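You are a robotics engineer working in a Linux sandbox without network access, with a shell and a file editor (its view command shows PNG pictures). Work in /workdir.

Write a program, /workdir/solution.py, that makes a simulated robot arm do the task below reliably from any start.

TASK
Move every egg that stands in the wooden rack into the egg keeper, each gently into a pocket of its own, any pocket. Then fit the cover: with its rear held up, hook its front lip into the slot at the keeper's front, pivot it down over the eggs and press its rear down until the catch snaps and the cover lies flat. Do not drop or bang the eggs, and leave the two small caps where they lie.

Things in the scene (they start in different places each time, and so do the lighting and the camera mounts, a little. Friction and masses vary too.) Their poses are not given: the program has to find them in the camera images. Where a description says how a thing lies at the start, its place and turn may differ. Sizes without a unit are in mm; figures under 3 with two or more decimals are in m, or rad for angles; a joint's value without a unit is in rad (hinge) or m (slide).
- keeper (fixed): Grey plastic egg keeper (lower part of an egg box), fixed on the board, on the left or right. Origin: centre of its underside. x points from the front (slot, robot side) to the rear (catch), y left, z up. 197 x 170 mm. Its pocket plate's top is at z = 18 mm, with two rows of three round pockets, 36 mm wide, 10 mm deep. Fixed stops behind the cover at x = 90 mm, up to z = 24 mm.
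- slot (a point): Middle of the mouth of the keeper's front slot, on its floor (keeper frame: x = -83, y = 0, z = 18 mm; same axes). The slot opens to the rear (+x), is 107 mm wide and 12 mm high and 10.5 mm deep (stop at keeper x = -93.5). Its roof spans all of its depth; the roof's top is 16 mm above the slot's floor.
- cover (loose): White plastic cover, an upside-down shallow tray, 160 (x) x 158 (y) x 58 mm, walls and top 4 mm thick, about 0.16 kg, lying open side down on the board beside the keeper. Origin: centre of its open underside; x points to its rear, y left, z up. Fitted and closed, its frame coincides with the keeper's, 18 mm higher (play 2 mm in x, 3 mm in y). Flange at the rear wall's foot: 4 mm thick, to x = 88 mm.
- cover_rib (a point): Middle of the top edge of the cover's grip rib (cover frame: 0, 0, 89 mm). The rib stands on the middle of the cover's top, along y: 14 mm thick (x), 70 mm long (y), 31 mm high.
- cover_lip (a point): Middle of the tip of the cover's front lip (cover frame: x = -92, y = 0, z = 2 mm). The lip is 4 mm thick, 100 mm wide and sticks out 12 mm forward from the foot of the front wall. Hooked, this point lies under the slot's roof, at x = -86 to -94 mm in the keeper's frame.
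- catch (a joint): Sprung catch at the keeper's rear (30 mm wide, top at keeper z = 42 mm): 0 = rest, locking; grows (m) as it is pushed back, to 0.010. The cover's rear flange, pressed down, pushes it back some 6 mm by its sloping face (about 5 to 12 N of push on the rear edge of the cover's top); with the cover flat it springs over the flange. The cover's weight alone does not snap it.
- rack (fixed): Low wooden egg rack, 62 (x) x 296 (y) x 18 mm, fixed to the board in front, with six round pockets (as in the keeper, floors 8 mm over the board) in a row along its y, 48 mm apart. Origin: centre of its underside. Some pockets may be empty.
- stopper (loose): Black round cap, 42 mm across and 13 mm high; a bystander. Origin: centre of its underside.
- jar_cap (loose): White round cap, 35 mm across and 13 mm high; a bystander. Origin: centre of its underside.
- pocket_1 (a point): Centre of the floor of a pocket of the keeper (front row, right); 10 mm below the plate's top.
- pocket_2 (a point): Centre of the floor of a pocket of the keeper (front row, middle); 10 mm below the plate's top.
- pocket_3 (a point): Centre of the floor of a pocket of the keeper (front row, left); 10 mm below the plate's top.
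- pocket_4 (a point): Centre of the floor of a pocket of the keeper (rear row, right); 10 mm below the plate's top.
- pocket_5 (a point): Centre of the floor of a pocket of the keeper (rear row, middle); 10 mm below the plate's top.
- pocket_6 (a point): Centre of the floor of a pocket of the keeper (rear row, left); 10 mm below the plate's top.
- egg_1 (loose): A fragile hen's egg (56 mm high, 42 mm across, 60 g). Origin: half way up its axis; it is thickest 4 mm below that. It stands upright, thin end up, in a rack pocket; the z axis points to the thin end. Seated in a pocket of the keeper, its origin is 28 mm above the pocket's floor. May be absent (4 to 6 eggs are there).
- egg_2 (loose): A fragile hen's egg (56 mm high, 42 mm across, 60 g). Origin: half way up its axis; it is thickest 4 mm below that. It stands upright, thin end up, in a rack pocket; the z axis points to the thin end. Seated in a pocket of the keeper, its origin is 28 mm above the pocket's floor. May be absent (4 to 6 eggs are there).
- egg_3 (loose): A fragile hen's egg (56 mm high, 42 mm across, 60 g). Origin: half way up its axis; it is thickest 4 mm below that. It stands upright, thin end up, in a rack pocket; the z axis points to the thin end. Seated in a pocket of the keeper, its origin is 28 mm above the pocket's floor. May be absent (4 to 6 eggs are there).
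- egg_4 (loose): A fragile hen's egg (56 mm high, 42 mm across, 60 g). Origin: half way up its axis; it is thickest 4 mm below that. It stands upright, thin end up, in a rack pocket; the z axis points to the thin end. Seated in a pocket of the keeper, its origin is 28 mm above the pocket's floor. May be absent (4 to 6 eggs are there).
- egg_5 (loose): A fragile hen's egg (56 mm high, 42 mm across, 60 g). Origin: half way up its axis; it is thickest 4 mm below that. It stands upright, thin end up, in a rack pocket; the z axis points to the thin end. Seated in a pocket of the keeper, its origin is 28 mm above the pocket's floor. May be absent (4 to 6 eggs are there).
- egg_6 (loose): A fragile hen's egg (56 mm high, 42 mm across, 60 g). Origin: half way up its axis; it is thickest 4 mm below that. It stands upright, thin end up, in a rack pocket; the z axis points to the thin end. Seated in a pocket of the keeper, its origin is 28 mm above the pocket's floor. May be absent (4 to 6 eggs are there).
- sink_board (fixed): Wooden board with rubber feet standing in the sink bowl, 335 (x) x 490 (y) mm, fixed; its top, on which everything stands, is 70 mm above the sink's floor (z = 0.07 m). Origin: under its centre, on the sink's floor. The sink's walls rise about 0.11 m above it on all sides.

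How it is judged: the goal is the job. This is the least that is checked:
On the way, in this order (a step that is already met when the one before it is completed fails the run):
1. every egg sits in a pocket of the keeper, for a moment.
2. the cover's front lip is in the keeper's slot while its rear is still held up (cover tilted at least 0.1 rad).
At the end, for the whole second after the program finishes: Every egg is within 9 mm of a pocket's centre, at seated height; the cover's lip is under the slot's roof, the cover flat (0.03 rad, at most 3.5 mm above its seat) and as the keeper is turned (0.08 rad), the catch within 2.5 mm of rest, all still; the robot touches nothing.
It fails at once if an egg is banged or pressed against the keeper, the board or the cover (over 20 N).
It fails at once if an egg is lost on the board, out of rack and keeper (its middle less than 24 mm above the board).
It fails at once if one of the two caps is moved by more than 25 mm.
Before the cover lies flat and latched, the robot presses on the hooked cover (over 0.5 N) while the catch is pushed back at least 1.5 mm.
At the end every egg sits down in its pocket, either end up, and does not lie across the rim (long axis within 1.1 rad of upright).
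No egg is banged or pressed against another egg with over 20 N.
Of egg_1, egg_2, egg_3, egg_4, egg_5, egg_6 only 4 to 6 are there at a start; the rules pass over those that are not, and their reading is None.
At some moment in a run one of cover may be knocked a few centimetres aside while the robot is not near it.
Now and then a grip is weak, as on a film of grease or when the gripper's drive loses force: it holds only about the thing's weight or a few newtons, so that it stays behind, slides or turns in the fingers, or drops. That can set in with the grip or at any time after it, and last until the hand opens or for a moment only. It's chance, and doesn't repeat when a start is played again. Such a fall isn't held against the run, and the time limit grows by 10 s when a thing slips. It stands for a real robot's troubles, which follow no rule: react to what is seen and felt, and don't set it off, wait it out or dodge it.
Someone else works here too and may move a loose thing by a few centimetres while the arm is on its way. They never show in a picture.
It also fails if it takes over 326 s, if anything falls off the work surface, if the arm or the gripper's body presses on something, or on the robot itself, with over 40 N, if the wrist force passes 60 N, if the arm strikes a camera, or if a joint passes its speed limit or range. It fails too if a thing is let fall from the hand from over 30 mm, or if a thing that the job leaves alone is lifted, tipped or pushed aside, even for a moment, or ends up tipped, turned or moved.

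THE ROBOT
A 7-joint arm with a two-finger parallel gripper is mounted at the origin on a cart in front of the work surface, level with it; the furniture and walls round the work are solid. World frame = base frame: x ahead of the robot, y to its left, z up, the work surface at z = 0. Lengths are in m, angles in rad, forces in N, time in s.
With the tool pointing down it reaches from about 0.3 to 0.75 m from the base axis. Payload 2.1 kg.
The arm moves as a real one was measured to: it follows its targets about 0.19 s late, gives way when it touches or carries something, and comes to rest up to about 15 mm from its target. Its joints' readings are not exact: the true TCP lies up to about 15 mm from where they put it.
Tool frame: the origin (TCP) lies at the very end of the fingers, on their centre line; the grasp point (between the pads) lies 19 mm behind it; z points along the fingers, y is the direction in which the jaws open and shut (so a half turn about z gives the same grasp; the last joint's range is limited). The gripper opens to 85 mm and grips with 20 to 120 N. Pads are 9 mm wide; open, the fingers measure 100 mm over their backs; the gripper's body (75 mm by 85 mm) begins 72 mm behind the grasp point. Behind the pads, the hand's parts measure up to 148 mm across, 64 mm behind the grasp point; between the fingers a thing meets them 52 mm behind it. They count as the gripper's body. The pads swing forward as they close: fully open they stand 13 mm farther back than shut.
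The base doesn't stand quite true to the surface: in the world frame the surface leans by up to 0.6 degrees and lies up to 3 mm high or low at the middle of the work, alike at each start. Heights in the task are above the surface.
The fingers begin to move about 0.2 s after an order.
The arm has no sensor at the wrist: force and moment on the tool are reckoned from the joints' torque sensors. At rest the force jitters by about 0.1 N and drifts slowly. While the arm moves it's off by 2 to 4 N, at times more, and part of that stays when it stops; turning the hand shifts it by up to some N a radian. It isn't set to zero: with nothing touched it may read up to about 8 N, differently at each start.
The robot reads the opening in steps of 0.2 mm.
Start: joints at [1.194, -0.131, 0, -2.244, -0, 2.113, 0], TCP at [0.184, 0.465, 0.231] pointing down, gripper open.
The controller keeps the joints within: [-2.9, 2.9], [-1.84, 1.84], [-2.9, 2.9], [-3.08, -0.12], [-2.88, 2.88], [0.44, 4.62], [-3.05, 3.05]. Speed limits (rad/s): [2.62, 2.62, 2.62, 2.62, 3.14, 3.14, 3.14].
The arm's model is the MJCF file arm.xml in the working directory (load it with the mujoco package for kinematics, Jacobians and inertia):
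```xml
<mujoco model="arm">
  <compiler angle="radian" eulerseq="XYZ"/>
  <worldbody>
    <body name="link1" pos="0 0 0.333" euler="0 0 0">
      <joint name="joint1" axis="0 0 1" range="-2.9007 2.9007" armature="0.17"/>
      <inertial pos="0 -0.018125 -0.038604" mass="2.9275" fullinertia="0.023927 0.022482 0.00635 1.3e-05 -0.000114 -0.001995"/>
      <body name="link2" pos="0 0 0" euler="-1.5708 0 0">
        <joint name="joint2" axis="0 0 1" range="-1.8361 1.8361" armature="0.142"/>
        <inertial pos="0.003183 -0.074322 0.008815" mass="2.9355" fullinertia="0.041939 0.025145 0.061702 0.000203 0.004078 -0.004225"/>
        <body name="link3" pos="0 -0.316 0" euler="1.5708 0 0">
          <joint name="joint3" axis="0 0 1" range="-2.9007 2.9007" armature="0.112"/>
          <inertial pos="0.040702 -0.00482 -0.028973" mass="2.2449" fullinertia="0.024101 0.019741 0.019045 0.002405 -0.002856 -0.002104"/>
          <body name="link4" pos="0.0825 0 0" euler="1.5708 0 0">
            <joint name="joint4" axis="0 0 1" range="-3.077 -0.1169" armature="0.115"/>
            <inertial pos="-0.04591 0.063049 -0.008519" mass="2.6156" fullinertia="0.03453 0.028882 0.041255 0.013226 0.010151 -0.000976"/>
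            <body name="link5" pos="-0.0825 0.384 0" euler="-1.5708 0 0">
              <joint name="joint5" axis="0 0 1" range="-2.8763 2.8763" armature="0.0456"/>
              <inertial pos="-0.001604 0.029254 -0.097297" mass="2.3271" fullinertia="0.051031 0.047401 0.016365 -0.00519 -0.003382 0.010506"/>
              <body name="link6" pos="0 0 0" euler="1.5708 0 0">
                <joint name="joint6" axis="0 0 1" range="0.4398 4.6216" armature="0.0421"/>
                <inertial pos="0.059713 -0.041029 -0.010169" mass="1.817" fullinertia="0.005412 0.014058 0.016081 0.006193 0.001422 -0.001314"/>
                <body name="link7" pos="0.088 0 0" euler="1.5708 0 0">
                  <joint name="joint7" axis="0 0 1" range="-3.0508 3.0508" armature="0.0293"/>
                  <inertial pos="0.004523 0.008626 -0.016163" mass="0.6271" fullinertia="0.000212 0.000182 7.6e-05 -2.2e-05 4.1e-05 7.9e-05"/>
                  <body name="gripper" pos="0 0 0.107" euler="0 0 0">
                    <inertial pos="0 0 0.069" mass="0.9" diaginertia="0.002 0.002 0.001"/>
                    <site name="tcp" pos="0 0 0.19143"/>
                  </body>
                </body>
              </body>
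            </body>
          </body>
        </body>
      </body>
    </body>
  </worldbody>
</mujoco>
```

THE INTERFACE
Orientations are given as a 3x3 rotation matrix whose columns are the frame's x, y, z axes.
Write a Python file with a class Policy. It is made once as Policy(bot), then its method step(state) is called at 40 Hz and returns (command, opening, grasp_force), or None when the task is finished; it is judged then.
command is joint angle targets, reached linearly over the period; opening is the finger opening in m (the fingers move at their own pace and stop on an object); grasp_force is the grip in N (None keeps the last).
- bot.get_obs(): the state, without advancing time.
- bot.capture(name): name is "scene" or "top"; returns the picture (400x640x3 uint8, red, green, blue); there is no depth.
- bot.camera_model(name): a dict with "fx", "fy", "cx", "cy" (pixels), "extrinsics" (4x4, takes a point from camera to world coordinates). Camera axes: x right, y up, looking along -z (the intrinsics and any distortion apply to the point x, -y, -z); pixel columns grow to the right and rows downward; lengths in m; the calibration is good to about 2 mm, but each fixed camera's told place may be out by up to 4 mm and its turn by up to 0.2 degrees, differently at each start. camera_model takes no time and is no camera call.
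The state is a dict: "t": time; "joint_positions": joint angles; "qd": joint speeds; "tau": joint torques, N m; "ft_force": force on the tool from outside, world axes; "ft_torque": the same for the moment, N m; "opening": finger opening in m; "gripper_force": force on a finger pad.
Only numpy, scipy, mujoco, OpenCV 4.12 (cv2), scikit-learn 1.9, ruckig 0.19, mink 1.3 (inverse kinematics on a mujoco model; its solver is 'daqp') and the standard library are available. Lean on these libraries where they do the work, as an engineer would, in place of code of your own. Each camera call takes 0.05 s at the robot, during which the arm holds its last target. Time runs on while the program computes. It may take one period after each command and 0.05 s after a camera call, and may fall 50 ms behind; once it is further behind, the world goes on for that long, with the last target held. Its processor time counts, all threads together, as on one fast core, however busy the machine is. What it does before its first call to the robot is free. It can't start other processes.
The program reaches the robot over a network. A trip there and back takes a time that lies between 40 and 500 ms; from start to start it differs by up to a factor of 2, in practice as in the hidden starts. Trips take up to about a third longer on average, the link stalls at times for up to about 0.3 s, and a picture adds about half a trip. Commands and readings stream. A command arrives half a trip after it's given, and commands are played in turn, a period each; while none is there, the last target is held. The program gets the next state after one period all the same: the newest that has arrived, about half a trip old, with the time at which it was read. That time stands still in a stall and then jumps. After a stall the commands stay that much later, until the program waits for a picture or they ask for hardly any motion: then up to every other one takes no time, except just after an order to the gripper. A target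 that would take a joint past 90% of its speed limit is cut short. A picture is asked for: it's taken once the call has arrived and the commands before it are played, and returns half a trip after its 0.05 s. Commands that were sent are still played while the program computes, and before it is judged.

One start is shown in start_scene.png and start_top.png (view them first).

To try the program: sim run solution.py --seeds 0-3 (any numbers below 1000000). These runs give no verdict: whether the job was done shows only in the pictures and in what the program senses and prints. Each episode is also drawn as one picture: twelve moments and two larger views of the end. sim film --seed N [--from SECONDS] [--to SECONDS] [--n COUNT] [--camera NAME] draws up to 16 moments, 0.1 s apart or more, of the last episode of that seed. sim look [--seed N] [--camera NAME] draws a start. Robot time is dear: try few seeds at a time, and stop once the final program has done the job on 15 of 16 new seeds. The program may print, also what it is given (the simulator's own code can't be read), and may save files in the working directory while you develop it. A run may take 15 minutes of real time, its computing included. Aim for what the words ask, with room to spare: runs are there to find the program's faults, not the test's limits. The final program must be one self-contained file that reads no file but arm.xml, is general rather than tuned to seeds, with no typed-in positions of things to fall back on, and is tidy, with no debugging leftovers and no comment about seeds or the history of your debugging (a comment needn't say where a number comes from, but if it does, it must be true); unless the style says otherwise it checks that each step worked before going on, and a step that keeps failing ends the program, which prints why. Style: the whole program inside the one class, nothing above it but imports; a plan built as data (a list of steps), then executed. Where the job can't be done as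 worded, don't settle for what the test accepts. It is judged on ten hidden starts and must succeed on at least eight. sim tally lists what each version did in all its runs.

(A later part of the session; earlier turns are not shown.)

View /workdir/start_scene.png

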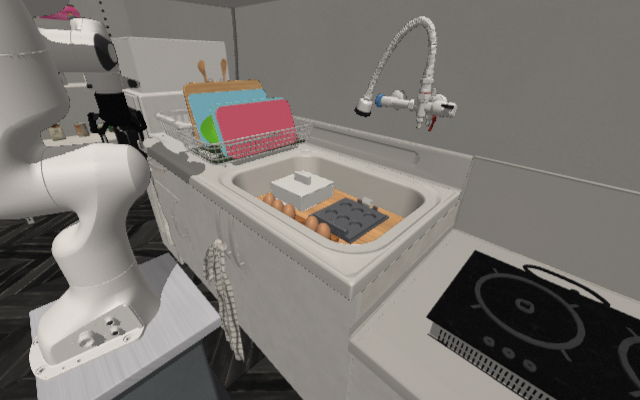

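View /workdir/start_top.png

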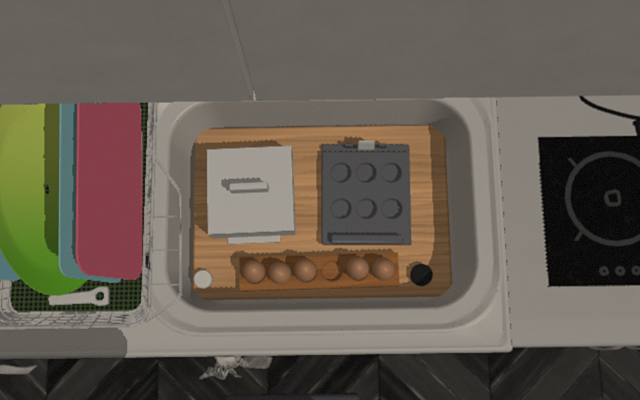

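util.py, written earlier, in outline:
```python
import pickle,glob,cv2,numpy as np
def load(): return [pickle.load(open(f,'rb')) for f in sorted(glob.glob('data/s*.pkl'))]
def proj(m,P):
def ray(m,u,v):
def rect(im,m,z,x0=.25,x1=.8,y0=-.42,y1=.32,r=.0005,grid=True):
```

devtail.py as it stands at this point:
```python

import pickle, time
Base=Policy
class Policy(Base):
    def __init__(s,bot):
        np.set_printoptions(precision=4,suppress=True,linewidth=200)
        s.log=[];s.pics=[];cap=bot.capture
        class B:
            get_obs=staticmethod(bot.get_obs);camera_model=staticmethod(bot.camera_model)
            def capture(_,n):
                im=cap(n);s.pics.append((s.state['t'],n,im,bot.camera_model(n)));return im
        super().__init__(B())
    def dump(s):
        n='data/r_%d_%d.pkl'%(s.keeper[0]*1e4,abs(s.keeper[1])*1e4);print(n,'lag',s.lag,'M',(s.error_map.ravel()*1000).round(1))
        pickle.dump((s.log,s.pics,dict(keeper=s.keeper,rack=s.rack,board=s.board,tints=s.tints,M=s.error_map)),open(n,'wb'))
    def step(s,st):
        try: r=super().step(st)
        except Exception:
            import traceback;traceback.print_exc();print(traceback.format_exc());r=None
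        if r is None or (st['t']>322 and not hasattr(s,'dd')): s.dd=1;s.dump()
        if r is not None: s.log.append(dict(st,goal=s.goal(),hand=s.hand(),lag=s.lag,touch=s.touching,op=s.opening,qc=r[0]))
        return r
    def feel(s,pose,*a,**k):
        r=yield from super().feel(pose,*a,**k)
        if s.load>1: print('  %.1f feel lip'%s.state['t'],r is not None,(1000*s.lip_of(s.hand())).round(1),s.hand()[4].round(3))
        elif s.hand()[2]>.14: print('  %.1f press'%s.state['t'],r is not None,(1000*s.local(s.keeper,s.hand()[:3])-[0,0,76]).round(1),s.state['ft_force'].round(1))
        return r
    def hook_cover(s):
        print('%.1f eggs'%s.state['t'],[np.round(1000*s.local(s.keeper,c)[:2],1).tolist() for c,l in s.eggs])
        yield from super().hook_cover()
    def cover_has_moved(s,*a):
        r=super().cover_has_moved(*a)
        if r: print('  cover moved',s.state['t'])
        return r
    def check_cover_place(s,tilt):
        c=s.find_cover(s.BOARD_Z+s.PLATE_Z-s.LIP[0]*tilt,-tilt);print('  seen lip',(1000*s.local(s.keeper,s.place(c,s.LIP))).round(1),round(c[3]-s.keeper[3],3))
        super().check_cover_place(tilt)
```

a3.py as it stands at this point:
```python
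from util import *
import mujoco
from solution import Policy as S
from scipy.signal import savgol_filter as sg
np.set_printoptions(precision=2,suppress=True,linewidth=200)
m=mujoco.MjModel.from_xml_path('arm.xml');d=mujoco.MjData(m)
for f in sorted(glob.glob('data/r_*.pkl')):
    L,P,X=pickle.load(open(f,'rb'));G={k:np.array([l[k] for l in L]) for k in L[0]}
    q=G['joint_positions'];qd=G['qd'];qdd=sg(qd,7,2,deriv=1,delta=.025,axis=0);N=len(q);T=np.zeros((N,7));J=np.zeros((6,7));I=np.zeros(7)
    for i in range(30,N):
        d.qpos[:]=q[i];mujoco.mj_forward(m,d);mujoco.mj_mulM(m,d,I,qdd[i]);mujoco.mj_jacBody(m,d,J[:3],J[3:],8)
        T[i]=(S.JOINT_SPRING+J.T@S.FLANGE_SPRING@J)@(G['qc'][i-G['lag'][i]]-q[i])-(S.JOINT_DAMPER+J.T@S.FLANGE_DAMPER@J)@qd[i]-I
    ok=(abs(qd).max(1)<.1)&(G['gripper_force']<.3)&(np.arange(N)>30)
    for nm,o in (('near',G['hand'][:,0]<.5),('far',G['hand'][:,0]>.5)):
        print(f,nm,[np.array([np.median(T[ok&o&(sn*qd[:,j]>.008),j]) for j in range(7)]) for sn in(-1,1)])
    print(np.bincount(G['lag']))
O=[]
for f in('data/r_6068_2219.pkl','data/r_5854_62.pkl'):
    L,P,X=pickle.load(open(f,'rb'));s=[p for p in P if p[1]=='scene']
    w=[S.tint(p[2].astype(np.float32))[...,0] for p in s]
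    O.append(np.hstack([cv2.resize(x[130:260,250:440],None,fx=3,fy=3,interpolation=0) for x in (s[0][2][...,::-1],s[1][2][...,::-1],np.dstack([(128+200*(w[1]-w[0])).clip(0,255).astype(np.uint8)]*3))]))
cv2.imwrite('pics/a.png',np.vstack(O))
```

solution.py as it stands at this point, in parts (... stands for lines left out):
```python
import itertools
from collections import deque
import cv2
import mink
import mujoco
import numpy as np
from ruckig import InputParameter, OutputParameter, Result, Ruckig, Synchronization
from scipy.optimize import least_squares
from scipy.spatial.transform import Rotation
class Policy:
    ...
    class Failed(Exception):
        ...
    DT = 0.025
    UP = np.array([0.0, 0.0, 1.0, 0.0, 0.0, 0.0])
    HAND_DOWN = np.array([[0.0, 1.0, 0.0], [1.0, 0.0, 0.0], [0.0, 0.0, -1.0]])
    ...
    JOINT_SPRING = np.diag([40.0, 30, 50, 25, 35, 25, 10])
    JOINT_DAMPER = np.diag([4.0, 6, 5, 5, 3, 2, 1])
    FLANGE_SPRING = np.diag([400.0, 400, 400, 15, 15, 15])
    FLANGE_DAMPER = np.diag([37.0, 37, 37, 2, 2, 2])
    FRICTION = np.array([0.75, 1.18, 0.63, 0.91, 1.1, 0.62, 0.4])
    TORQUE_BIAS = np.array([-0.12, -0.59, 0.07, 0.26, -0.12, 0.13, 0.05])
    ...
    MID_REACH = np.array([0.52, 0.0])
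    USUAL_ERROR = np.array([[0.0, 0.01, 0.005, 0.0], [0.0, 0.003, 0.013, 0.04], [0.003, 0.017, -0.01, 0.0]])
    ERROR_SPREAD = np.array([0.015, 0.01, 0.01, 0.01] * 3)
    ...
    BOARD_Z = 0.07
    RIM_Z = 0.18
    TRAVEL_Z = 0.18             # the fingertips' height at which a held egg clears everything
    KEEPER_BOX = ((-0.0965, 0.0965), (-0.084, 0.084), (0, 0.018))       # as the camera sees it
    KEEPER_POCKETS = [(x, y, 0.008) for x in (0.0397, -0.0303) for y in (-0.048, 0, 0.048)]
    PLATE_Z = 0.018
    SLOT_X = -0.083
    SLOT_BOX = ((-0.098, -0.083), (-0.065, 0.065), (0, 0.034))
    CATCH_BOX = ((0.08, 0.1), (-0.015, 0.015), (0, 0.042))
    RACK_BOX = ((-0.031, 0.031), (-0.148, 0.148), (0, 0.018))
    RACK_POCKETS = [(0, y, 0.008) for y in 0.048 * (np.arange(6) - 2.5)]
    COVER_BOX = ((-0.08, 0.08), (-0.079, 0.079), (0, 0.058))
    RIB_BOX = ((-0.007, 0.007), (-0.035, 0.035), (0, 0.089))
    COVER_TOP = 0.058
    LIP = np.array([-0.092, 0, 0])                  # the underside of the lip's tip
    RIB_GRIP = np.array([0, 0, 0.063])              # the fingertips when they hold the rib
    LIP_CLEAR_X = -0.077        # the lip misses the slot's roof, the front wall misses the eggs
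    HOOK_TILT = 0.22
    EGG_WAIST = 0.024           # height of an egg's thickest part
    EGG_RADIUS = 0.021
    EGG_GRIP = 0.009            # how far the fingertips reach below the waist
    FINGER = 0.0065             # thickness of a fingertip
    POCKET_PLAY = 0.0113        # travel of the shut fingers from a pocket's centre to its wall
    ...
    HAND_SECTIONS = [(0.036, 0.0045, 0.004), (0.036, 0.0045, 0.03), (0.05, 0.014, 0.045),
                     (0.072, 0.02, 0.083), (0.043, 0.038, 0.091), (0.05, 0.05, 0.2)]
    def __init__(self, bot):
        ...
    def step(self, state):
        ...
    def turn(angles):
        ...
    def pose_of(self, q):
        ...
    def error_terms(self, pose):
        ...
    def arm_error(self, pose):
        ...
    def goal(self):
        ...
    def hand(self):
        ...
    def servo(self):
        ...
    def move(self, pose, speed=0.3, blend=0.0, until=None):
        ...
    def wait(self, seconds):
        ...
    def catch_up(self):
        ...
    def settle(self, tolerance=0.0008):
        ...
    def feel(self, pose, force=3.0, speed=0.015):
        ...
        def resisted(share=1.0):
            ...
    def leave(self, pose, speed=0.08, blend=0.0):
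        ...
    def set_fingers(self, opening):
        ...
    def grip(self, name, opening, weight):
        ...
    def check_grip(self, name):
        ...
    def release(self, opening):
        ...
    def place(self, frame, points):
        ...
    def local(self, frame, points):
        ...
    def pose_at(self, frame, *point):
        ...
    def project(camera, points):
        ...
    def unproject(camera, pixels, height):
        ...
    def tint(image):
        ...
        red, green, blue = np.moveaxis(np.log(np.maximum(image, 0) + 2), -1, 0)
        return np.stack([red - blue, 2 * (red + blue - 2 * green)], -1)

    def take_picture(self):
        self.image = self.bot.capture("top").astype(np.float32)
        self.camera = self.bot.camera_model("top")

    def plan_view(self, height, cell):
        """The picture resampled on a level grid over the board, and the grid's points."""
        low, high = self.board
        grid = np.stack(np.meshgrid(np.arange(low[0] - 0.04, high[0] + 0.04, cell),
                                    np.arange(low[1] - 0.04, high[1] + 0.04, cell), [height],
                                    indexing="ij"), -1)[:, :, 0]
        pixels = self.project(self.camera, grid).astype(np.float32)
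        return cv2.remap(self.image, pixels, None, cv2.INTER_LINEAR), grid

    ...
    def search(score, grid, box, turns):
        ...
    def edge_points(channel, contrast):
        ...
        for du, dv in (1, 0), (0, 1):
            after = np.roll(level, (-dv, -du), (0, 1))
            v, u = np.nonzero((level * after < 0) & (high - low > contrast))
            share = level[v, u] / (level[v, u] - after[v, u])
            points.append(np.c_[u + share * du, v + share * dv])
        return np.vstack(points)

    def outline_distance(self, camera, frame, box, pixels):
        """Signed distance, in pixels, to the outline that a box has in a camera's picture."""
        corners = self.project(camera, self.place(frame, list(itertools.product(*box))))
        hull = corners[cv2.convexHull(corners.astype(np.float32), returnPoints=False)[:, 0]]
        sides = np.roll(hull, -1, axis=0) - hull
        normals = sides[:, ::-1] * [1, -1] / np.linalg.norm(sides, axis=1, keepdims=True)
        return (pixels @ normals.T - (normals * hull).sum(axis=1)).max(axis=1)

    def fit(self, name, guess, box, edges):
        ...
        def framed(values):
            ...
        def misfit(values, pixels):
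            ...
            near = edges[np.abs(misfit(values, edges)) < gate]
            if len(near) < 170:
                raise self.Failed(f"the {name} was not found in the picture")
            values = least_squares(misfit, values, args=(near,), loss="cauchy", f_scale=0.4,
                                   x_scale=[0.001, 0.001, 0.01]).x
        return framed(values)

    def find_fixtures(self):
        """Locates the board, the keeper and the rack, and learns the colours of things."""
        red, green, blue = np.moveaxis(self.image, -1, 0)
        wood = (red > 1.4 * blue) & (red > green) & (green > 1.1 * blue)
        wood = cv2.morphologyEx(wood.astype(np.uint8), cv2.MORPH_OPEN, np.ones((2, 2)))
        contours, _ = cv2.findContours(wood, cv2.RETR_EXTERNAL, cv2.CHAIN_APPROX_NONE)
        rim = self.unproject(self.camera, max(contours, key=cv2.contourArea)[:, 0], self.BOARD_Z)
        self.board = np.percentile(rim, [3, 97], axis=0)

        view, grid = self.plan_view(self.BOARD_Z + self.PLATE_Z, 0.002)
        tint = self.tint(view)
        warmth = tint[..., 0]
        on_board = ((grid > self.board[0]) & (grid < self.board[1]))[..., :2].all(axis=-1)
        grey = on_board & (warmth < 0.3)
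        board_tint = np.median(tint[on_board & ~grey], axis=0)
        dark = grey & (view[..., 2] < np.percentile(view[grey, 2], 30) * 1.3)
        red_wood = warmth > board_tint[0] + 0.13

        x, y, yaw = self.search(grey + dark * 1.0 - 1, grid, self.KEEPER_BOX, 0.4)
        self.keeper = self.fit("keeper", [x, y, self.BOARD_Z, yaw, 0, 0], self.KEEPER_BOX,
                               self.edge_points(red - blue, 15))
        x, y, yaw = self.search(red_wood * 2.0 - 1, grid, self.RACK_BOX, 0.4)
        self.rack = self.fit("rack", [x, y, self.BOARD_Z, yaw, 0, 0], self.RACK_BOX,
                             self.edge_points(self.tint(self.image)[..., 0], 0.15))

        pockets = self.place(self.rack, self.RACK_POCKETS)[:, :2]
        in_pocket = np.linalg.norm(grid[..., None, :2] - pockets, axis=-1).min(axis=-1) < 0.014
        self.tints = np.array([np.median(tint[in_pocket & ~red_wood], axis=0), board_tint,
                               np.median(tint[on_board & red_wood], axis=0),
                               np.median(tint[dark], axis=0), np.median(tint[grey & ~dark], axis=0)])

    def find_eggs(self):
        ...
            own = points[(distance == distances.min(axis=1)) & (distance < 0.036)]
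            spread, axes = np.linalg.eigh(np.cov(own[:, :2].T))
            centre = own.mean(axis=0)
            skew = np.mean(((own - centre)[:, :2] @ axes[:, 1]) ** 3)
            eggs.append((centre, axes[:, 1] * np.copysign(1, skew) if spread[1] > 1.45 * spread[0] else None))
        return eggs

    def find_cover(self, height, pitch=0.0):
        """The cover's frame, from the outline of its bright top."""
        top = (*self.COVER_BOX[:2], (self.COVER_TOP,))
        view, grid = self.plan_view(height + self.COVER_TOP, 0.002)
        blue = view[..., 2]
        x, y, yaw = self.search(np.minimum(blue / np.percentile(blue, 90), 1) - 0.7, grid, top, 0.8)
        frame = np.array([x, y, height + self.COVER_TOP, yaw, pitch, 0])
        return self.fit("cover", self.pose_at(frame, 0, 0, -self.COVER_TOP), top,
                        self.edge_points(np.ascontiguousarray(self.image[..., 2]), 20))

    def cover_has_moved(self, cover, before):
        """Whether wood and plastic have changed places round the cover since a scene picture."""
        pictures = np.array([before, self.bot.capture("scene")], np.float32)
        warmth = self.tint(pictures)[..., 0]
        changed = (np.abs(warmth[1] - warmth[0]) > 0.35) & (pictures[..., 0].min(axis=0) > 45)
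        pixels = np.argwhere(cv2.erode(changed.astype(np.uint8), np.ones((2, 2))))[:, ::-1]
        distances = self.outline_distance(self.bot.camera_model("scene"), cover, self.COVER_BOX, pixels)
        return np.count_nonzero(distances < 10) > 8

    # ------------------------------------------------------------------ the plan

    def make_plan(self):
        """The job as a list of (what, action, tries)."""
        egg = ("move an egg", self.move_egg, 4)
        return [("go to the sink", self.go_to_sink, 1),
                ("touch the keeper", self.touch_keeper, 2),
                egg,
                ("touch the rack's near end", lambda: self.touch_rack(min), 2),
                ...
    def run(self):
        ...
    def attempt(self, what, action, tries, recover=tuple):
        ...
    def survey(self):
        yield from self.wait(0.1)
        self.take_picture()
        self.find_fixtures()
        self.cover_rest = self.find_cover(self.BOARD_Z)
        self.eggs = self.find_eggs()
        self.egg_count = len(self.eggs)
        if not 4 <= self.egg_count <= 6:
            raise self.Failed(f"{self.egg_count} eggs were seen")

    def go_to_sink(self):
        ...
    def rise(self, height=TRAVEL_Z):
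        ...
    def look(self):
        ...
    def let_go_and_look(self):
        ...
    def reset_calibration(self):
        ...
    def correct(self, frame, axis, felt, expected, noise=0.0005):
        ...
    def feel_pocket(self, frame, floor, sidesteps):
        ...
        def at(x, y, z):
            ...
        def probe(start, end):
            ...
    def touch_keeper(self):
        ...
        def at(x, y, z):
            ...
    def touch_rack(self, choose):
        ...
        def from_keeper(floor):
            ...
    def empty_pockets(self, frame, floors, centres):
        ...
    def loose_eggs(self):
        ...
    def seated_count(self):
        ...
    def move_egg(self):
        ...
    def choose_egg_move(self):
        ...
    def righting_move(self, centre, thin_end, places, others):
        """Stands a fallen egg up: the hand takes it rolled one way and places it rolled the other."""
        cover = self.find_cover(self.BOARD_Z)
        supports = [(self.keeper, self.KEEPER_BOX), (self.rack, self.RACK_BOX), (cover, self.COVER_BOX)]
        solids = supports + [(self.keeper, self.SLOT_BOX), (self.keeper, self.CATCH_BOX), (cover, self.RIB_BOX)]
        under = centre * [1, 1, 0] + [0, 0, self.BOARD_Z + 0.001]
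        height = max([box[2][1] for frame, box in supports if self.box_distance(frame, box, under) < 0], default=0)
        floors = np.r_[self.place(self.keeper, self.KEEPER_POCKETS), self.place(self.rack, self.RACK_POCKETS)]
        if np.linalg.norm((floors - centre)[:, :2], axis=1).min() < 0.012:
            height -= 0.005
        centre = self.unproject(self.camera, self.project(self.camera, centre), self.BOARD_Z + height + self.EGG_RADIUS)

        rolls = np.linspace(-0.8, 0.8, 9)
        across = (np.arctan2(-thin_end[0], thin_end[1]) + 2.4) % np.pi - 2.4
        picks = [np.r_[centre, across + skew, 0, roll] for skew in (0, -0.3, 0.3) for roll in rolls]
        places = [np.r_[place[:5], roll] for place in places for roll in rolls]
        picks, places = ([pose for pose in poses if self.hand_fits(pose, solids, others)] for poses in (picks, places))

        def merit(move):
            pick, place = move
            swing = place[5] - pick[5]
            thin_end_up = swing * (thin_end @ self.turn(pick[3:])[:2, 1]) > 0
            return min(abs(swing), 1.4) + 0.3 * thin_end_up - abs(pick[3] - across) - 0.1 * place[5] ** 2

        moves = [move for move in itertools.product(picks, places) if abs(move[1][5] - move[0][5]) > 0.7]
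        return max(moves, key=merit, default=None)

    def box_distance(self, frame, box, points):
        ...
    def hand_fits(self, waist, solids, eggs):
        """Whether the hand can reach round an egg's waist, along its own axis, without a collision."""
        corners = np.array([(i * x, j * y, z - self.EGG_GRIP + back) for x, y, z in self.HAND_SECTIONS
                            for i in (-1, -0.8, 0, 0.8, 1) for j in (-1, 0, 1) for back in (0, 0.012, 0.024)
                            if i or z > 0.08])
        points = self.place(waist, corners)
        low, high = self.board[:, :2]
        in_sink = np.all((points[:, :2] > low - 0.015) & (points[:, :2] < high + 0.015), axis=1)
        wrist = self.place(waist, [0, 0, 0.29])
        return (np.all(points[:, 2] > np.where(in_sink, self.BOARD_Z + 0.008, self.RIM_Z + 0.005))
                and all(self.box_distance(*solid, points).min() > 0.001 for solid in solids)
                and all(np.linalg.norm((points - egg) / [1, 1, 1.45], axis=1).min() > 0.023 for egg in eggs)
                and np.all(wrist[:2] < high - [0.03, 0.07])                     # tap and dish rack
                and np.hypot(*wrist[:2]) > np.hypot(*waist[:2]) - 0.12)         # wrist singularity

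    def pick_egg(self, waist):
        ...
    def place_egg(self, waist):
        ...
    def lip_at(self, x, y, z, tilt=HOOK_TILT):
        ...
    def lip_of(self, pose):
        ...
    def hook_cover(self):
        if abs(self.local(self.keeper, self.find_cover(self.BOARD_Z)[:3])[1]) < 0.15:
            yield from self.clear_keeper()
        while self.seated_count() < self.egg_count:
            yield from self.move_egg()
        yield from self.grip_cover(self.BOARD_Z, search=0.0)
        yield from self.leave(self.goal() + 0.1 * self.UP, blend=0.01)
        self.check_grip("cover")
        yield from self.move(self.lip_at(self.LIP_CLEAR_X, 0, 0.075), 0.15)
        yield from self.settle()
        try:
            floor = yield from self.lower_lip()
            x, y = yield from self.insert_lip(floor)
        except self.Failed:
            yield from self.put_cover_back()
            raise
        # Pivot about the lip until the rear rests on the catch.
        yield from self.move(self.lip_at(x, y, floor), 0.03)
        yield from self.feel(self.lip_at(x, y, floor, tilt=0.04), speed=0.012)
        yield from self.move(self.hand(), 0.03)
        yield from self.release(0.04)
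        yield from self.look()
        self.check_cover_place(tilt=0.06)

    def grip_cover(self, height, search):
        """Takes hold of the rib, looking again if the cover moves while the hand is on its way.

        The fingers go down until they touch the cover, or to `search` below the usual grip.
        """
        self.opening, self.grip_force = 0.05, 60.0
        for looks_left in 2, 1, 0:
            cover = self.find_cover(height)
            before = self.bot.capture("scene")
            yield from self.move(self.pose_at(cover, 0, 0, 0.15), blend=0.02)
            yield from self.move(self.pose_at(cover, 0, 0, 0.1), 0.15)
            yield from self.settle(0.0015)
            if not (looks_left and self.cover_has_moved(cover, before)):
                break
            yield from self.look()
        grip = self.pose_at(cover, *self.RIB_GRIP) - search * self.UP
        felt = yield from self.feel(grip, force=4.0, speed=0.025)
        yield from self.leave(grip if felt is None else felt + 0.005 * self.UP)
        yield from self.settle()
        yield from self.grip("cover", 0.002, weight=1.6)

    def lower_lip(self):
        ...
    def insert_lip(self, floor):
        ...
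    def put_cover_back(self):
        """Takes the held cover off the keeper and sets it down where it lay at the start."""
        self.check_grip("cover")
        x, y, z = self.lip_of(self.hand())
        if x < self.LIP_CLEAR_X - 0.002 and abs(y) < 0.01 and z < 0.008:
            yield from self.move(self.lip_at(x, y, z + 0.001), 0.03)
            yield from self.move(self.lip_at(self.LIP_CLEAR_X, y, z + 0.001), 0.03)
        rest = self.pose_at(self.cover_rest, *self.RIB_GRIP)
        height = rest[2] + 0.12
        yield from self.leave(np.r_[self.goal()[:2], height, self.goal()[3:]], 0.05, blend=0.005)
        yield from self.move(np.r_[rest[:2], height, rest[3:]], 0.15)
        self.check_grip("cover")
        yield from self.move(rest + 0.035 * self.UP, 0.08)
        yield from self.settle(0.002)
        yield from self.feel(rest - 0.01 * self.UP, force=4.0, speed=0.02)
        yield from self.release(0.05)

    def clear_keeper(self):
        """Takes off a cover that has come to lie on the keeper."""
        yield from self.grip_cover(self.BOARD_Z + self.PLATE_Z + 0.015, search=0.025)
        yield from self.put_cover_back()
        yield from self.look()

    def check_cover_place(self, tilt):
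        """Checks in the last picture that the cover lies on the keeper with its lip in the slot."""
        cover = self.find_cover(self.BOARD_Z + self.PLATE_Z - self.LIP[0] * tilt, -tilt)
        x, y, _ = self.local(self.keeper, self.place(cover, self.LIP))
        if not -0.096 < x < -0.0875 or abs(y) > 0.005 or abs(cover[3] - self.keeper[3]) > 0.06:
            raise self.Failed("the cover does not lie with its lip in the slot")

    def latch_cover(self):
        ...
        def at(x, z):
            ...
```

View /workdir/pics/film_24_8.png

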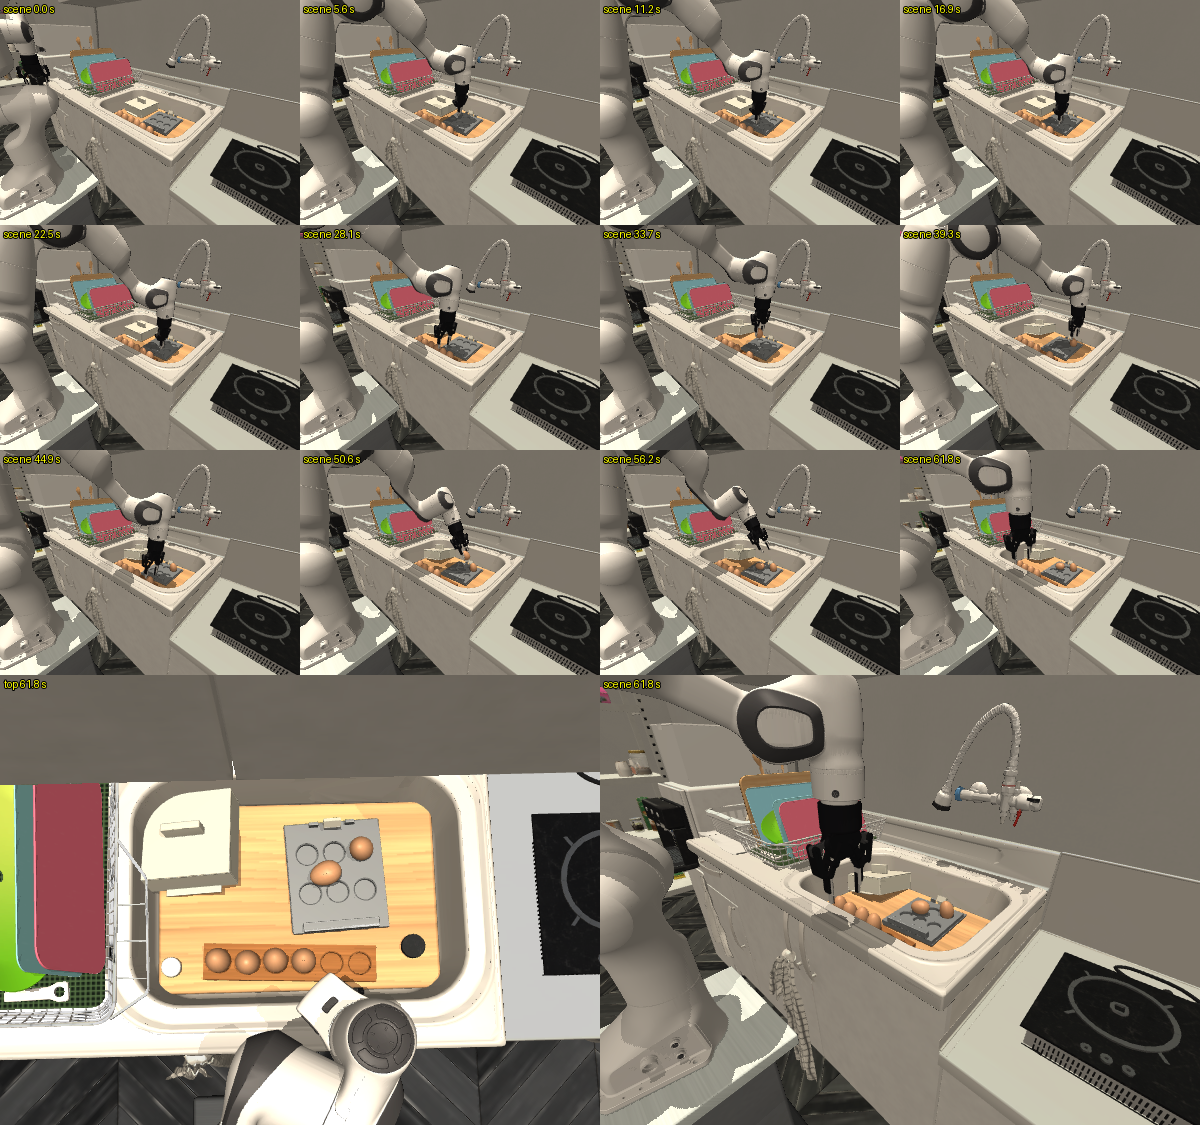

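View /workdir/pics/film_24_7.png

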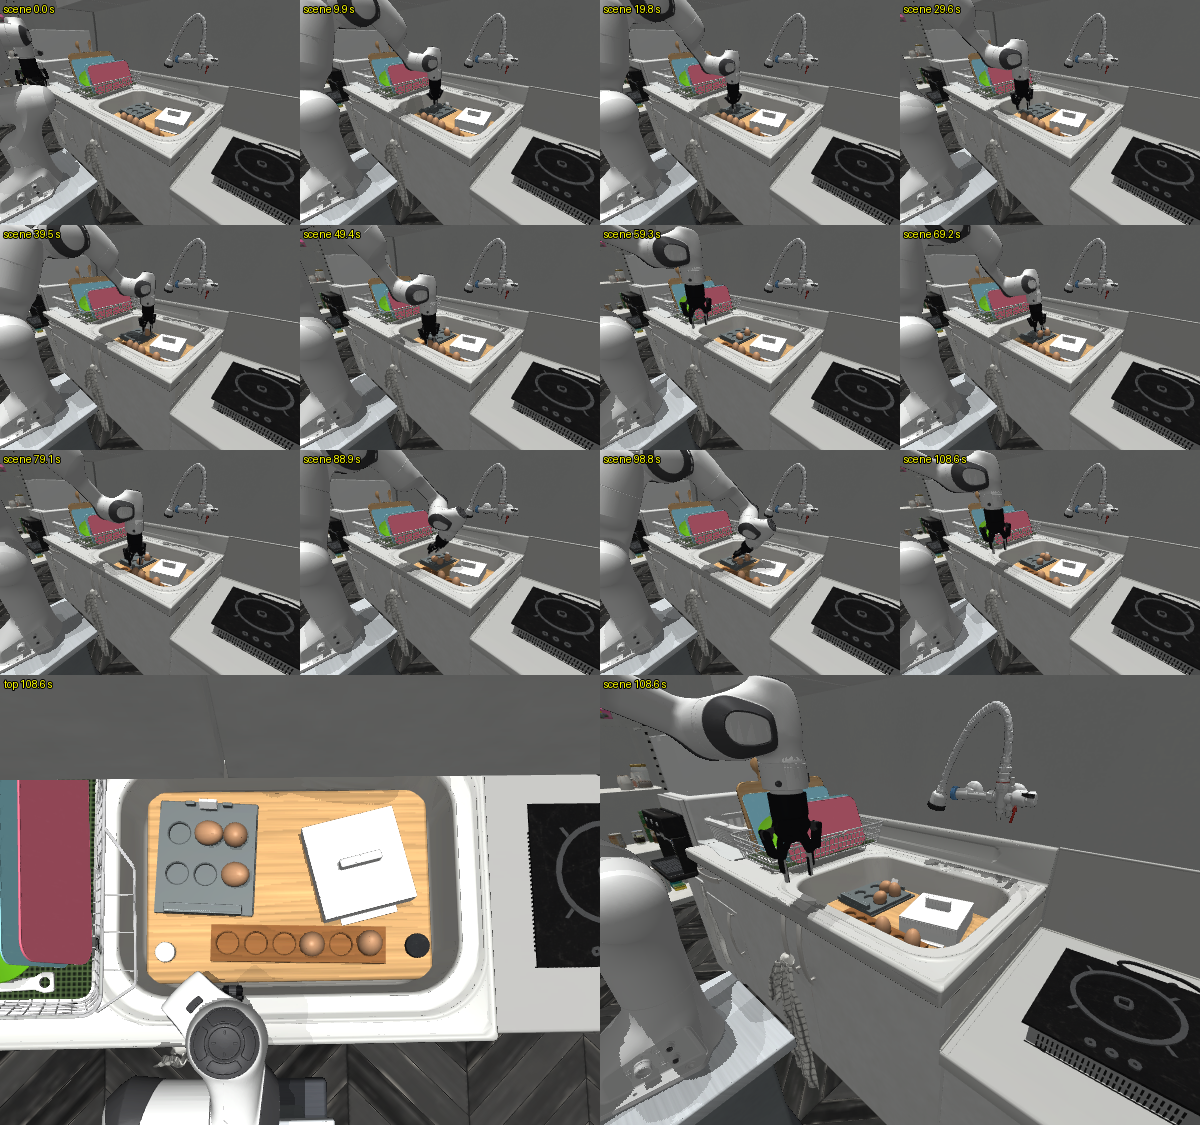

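```bash
cd /workdir; cat > exp4.py <<'E'
    def make_plan(s): return [("go",s.go_to_sink,1),("touch",s.touch_keeper,1),("look",s.look,1)]
E
cat solution.py devtail.py exp4.py > dev.py; sim run dev.py --seeds 8; f=$(ls -t data/r_*|head -1); python -c "
from util import *
L,P,X=pickle.load(open('$f','rb'))
cv2.imwrite('pics/a.png',np.hstack([cv2.resize(p[2][80:300,150:340,::-1],None,fx=4,fy=4,interpolation=0) for p in P]))"
```

View /workdir/pics/a.png

```text
seed 8: ran (28.6 s, 0.67 s of it while the program computed)
  peaks (forces smoothed over 0.04 s; joint_speed as a share of its limit): {'wrist_N': 7.59, 'joint_speed': 0.6}; upsets: ['cover was moved 16 mm at 5.0 s', 'cover knocked at 24.7 s']
  printed:
    Done: 6 eggs are in the keeper and the cover is latched.
    data/r_5868_1527.pkl lag 15 M [  6.1   6.8   4.4   0.5  -1.5   2.8  13.1  40.    4.5  17.2 -10.   -0. ]
seed 8 drawn, picture: /workdir/pics/film_25_8.png
1 run
```

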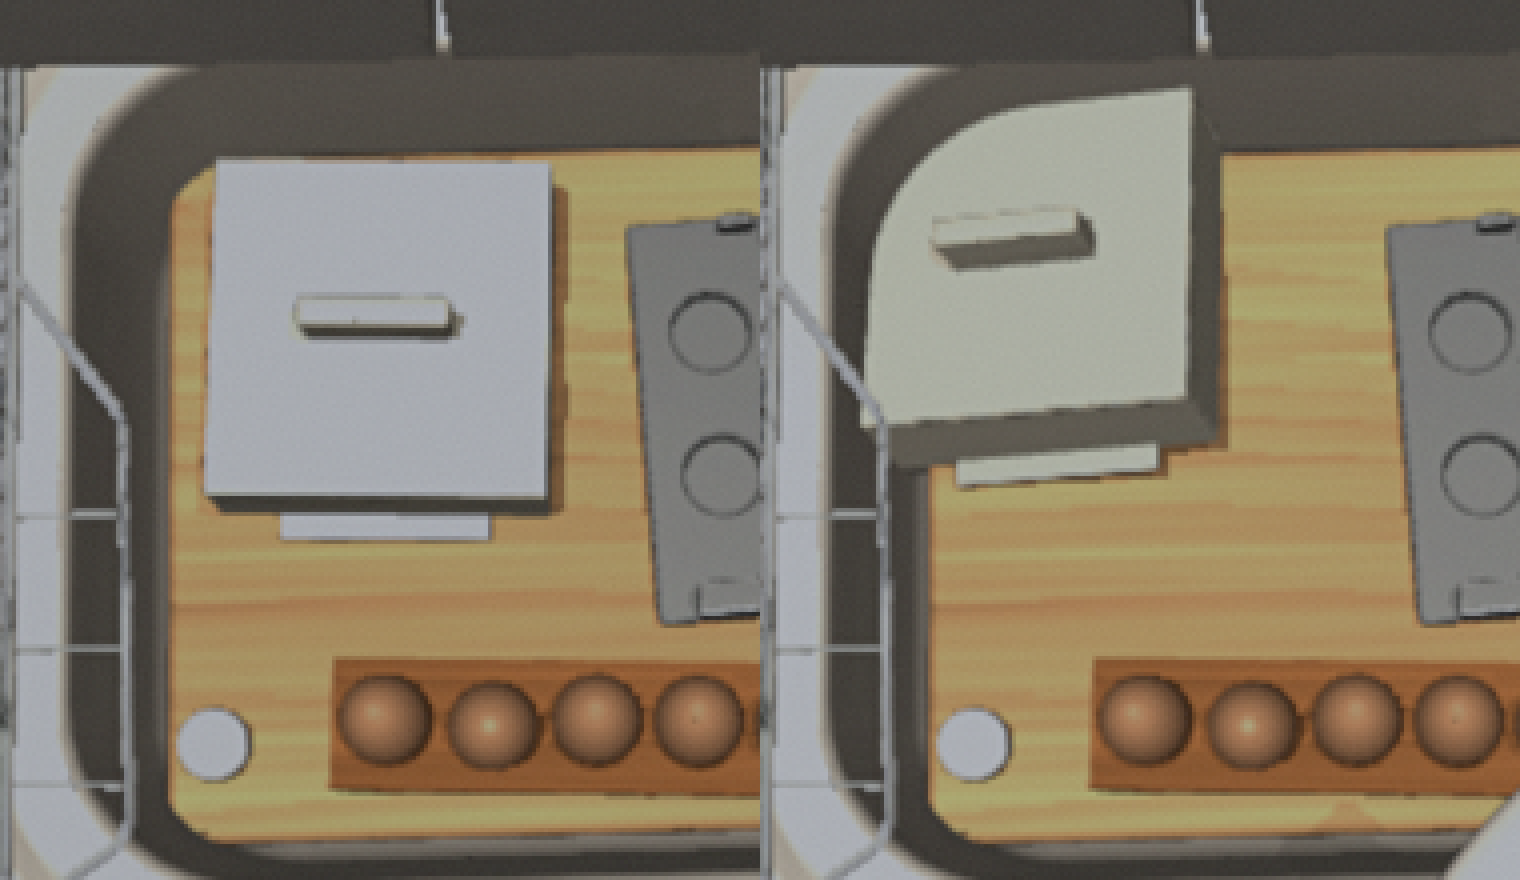

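```bash
cd /workdir; python - <<'E'
s=open('solution.py').read()
def rep(a,b,n=None):
    global s
    assert a in s,a
    s=s.replace(a,b)
def between(a,b,new):
    global s
    i=s.index(a);j=s.index(b,i) if b else len(s);s=s[:i]+new+s[j:]
between("    def fit(","    def find_fixtures",'''    def fit(self, guess, box, edges):
        """Refines a frame's x, y and yaw so that the box's outline lies on the edge points.

        Also returns the share of the outline that was seen.
        """
        def framed(values):
            return np.r_[values[:2], guess[2], values[2], guess[4:]]

        def misfit(values, pixels):
            return self.outline_distance(self.camera, framed(values), box, pixels)

        values = np.take(guess, [0, 1, 3])
        for gate in 4.0, 2.0, 1.0:
            near = edges[np.abs(misfit(values, edges)) < gate]
            if len(near) < 50:
                return framed(values), 0.0
            values = least_squares(misfit, values, args=(near,), loss="cauchy", f_scale=0.4,
                                   x_scale=[0.001, 0.001, 0.01]).x
        outline = self.outline(self.camera, framed(values), box)
        return framed(values), len(near) / np.abs(outline - np.roll(outline, 1, axis=0)).sum()

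''')
between("    def outline_distance","        sides = np.roll",'''    def outline(self, camera, frame, box):
        corners = self.project(camera, self.place(frame, list(itertools.product(*box))))
        return corners[cv2.convexHull(corners.astype(np.float32), returnPoints=False)[:, 0]]

    def outline_distance(self, camera, frame, box, pixels):
        """Signed distance, in pixels, to the outline that a box has in a camera's picture."""
        hull = self.outline(camera, frame, box)
''')
between("        self.keeper = self.fit(","        pockets = self.place(self.rack",'''        self.keeper, keeper_seen = self.fit([x, y, self.BOARD_Z, yaw, 0, 0], self.KEEPER_BOX,
                                            self.edge_points(red - blue, 15))
        x, y, yaw = self.search(red_wood * 2.0 - 1, grid, self.RACK_BOX, 0.4)
        self.rack, rack_seen = self.fit([x, y, self.BOARD_Z, yaw, 0, 0], self.RACK_BOX,
                                        self.edge_points(self.tint(self.image)[..., 0], 0.15))
        if min(keeper_seen, rack_seen) < 0.6:
            raise self.Failed("the keeper or the rack was not found in the picture")

''')
rep("        on_board = ((grid > self.board[0]) & (grid < self.board[1]))[..., :2].all(axis=-1)\n","        on_board = self.over_board(grid)\n")
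rep("    def plan_view(",'''    def over_board(self, points, margin=0.0):
        low, high = self.board[:, :2]
        return np.all((points[..., :2] > low - margin) & (points[..., :2] < high + margin), axis=-1)

    def plan_view(''')
between("        low, high = self.board[:, :2]\n        in_sink","        wrist =","        in_sink = self.over_board(points, margin=0.015)\n")
rep("np.all(wrist[:2] < high - [0.03, 0.07])                     # tap","np.all(wrist[:2] < self.board[1, :2] - [0.03, 0.07])        # tap")
between("    def find_cover(","    def cover_has_moved",'''    def find_cover(self, height, pitch=0.0):
        """The cover's frame, and the share of its top's outline that was seen.

        It is sought both as the brightest thing and as the grey thing beside the keeper.
        """
        top = (*self.COVER_BOX[:2], (self.COVER_TOP,))
        view, grid = self.plan_view(height + self.COVER_TOP, 0.002)
        blue = view[..., 2]
        bright = np.minimum(blue / np.percentile(blue, 90), 1) - 0.7
        off_keeper = np.abs(self.local(self.keeper, grid)[..., 1]) > self.KEEPER_BOX[1][1]
        grey = self.over_board(grid) * (2.0 * (off_keeper & (self.tint(view)[..., 0] < 0.3)) - 1)
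        edges = self.edge_points(np.ascontiguousarray(self.image[..., 2]), 15)
        fits = []
        for score in bright, grey:
            x, y, yaw = self.search(score, grid, top, 0.8)
            frame = np.array([x, y, height + self.COVER_TOP, yaw, pitch, 0])
            fits.append(self.fit(self.pose_at(frame, 0, 0, -self.COVER_TOP), top, edges))
        cover, seen = max(fits, key=lambda fit: fit[1])
        if seen < 0.3:
            raise self.Failed("the cover was not found in the picture")
        return cover, seen

''')
rep("self.cover_rest = self.find_cover(self.BOARD_Z)","self.cover_rest, _ = self.find_cover(self.BOARD_Z)")
rep("        cover = self.find_cover(self.BOARD_Z)\n        supports","        cover, _ = self.find_cover(self.BOARD_Z)\n        supports")
rep("cover = self.find_cover(height)","cover, _ = self.find_cover(height)")
rep("        cover = self.find_cover(self.BOARD_Z + self.PLATE_Z - ","        cover, _ = self.find_cover(self.BOARD_Z + self.PLATE_Z - ")
rep('''        if abs(self.local(self.keeper, self.find_cover(self.BOARD_Z)[:3])[1]) < 0.15:
            yield from self.clear_keeper()
''','''        cover, seen = self.find_cover(self.BOARD_Z)
        if abs(self.local(self.keeper, cover[:3])[1]) < 0.15:
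            yield from self.lay_cover_flat(self.BOARD_Z + self.PLATE_Z + 0.015)
        elif seen < 0.75:
            yield from self.lay_cover_flat(self.BOARD_Z + 0.01)
''')
between("    def clear_keeper","    def check_cover_place",'''    def lay_cover_flat(self, height):
        """Fetches back a cover that lies on the keeper or has tipped over the board's edge."""
        yield from self.grip_cover(height, search=0.03)
        yield from self.put_cover_back()
        yield from self.look()

''')
rep('''        height = rest[2] + 0.12
        yield from self.leave(np.r_[self.goal()[:2], height, self.goal()[3:]], 0.05, blend=0.005)
''','''        over_eggs = abs(y) < 0.17
        height = rest[2] + (0.12 if over_eggs else 0.05)
        yield from self.leave(np.r_[self.goal()[:2], height, self.goal()[3:]], 0.05, blend=0.005)
''')
rep('''        yield from self.feel(rest - 0.01 * self.UP, force=4.0, speed=0.02)
''','''        self.grip_force = 20.0          # lets the cover turn flat between the pads as it lands
        yield from self.feel(rest - 0.01 * self.UP, force=6.0, speed=0.02)
''')
rep('''            return min(abs(swing), 1.4) + 0.3 * thin_end_up - abs(pick[3] - across) - 0.1 * place[5] ** 2
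''','''            leans_outwards = np.sign(swing) * self.local(self.keeper, place[:3])[1] > 0.02
            return (2 * min(abs(swing), 1.4) + 0.5 * thin_end_up - 0.7 * leans_outwards
                    - abs(pick[3] - across) - 0.1 * place[5] ** 2)
''')
open('solution.py','w').write(s)
d=open('devtail.py').read().replace("c=s.find_cover","c,_=s.find_cover")
d+='''    def lay_cover_flat(s,h):
        print('  lay flat',s.state['t'],s.find_cover(.07));yield from super().lay_cover_flat(h)
'''
open('devtail.py','w').write(d)
E
cat > pc.py <<'E'
from util import *
from solution import Policy
np.set_printoptions(precision=4,suppress=True,linewidth=200)
S=[[(d['top'],d['top_m'])] for d in load()]
for f in sorted(glob.glob('data/r_*.pkl')):
    P=[(p[2],p[3]) for p in pickle.load(open(f,'rb'))[1] if p[1]=='top'];S.append([P[0]]+P[1:][-3:])
for ims in S:
    p=Policy.__new__(Policy);p.image=ims[0][0].astype(np.float32);p.camera=ims[0][1];p.find_fixtures();o=[]
    for im,m in ims:
        p.image=im.astype(np.float32);c,seen=p.find_cover(.07)
        if abs(c[1]-p.keeper[1])<.1: c,seen=p.find_cover(.088);o.append(('K',round(seen,2)));continue
        u=int(p.project(m,c[:3])[0]);p.image[:,max(u-70,0):u+60]*=.5
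        try: c2,s2=p.find_cover(.07);o.append((round(seen,2),round(s2,2),round(1000*abs(c2-c)[:2].max(),1)))
        except p.Failed: o.append((seen,'fail'))
        if seen<.75: print(c);v=cv2.resize(im[...,::-1],None,fx=4,fy=4);cv2.polylines(v,[(4*p.outline(m,c,b[:2]+(b[2][1:],))+2).astype(np.int32) for b in(p.COVER_BOX,p.RIB_BOX)],True,(0,0,255));cv2.imwrite('pics/a.png',v[300:1300,500:1500])
    print(str(o).replace('np.float64',''))
E
python pc.py
```

View /workdir/pics/a.png

```text
[((1.0), (1.0), (0.0))]
[((0.98), (0.98), (0.0))]
[((1.0), (1.0), (0.0))]
[((0.99), (0.99), (0.0))]
[((0.99), (0.99), (0.0))]
[((1.02), (1.02), (0.0))]
[((1.01), (1.01), (0.0))]
[((0.99), (0.99), (0.0))]
[((1.0), (1.0), (0.0))]
[((0.98), (0.98), (0.0))]
[((0.98), (0.98), (0.0))]
[((0.96), (0.96), (0.0))]
[((1.0), (1.0), (0.0)), ((1.03), (1.03), (0.0)), ('K', (0.97)), ('K', (1.01))]
[0.6621 0.1054 0.07   0.0638 0.     0.    ]
[((1.01), (1.01), (0.0)), ((0.45), (0.55), (255.0))]
[((0.98), (0.98), (0.0)), ((1.02), (1.02), (0.0)), ('K', (1.02)), ('K', (1.04))]
[((1.01), (1.01), (0.0)), ((1.04), (1.04), (0.0)), ('K', (0.83)), ('K', (1.02))]
[((0.99), (0.99), (0.0)), ((0.99), (0.99), (0.0))]
[((1.01), (1.01), (0.0)), ((0.97), (0.97), (0.0))]
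[((1.01), (1.01), (0.0)), ((1.0), (0.75), (4.1)), ('K', (0.75)), ('K', (1.02))]
[((0.99), (0.99), (0.0)), ((0.98), (0.98), (0.0)), ('K', (0.87)), ('K', (1.04))]
```

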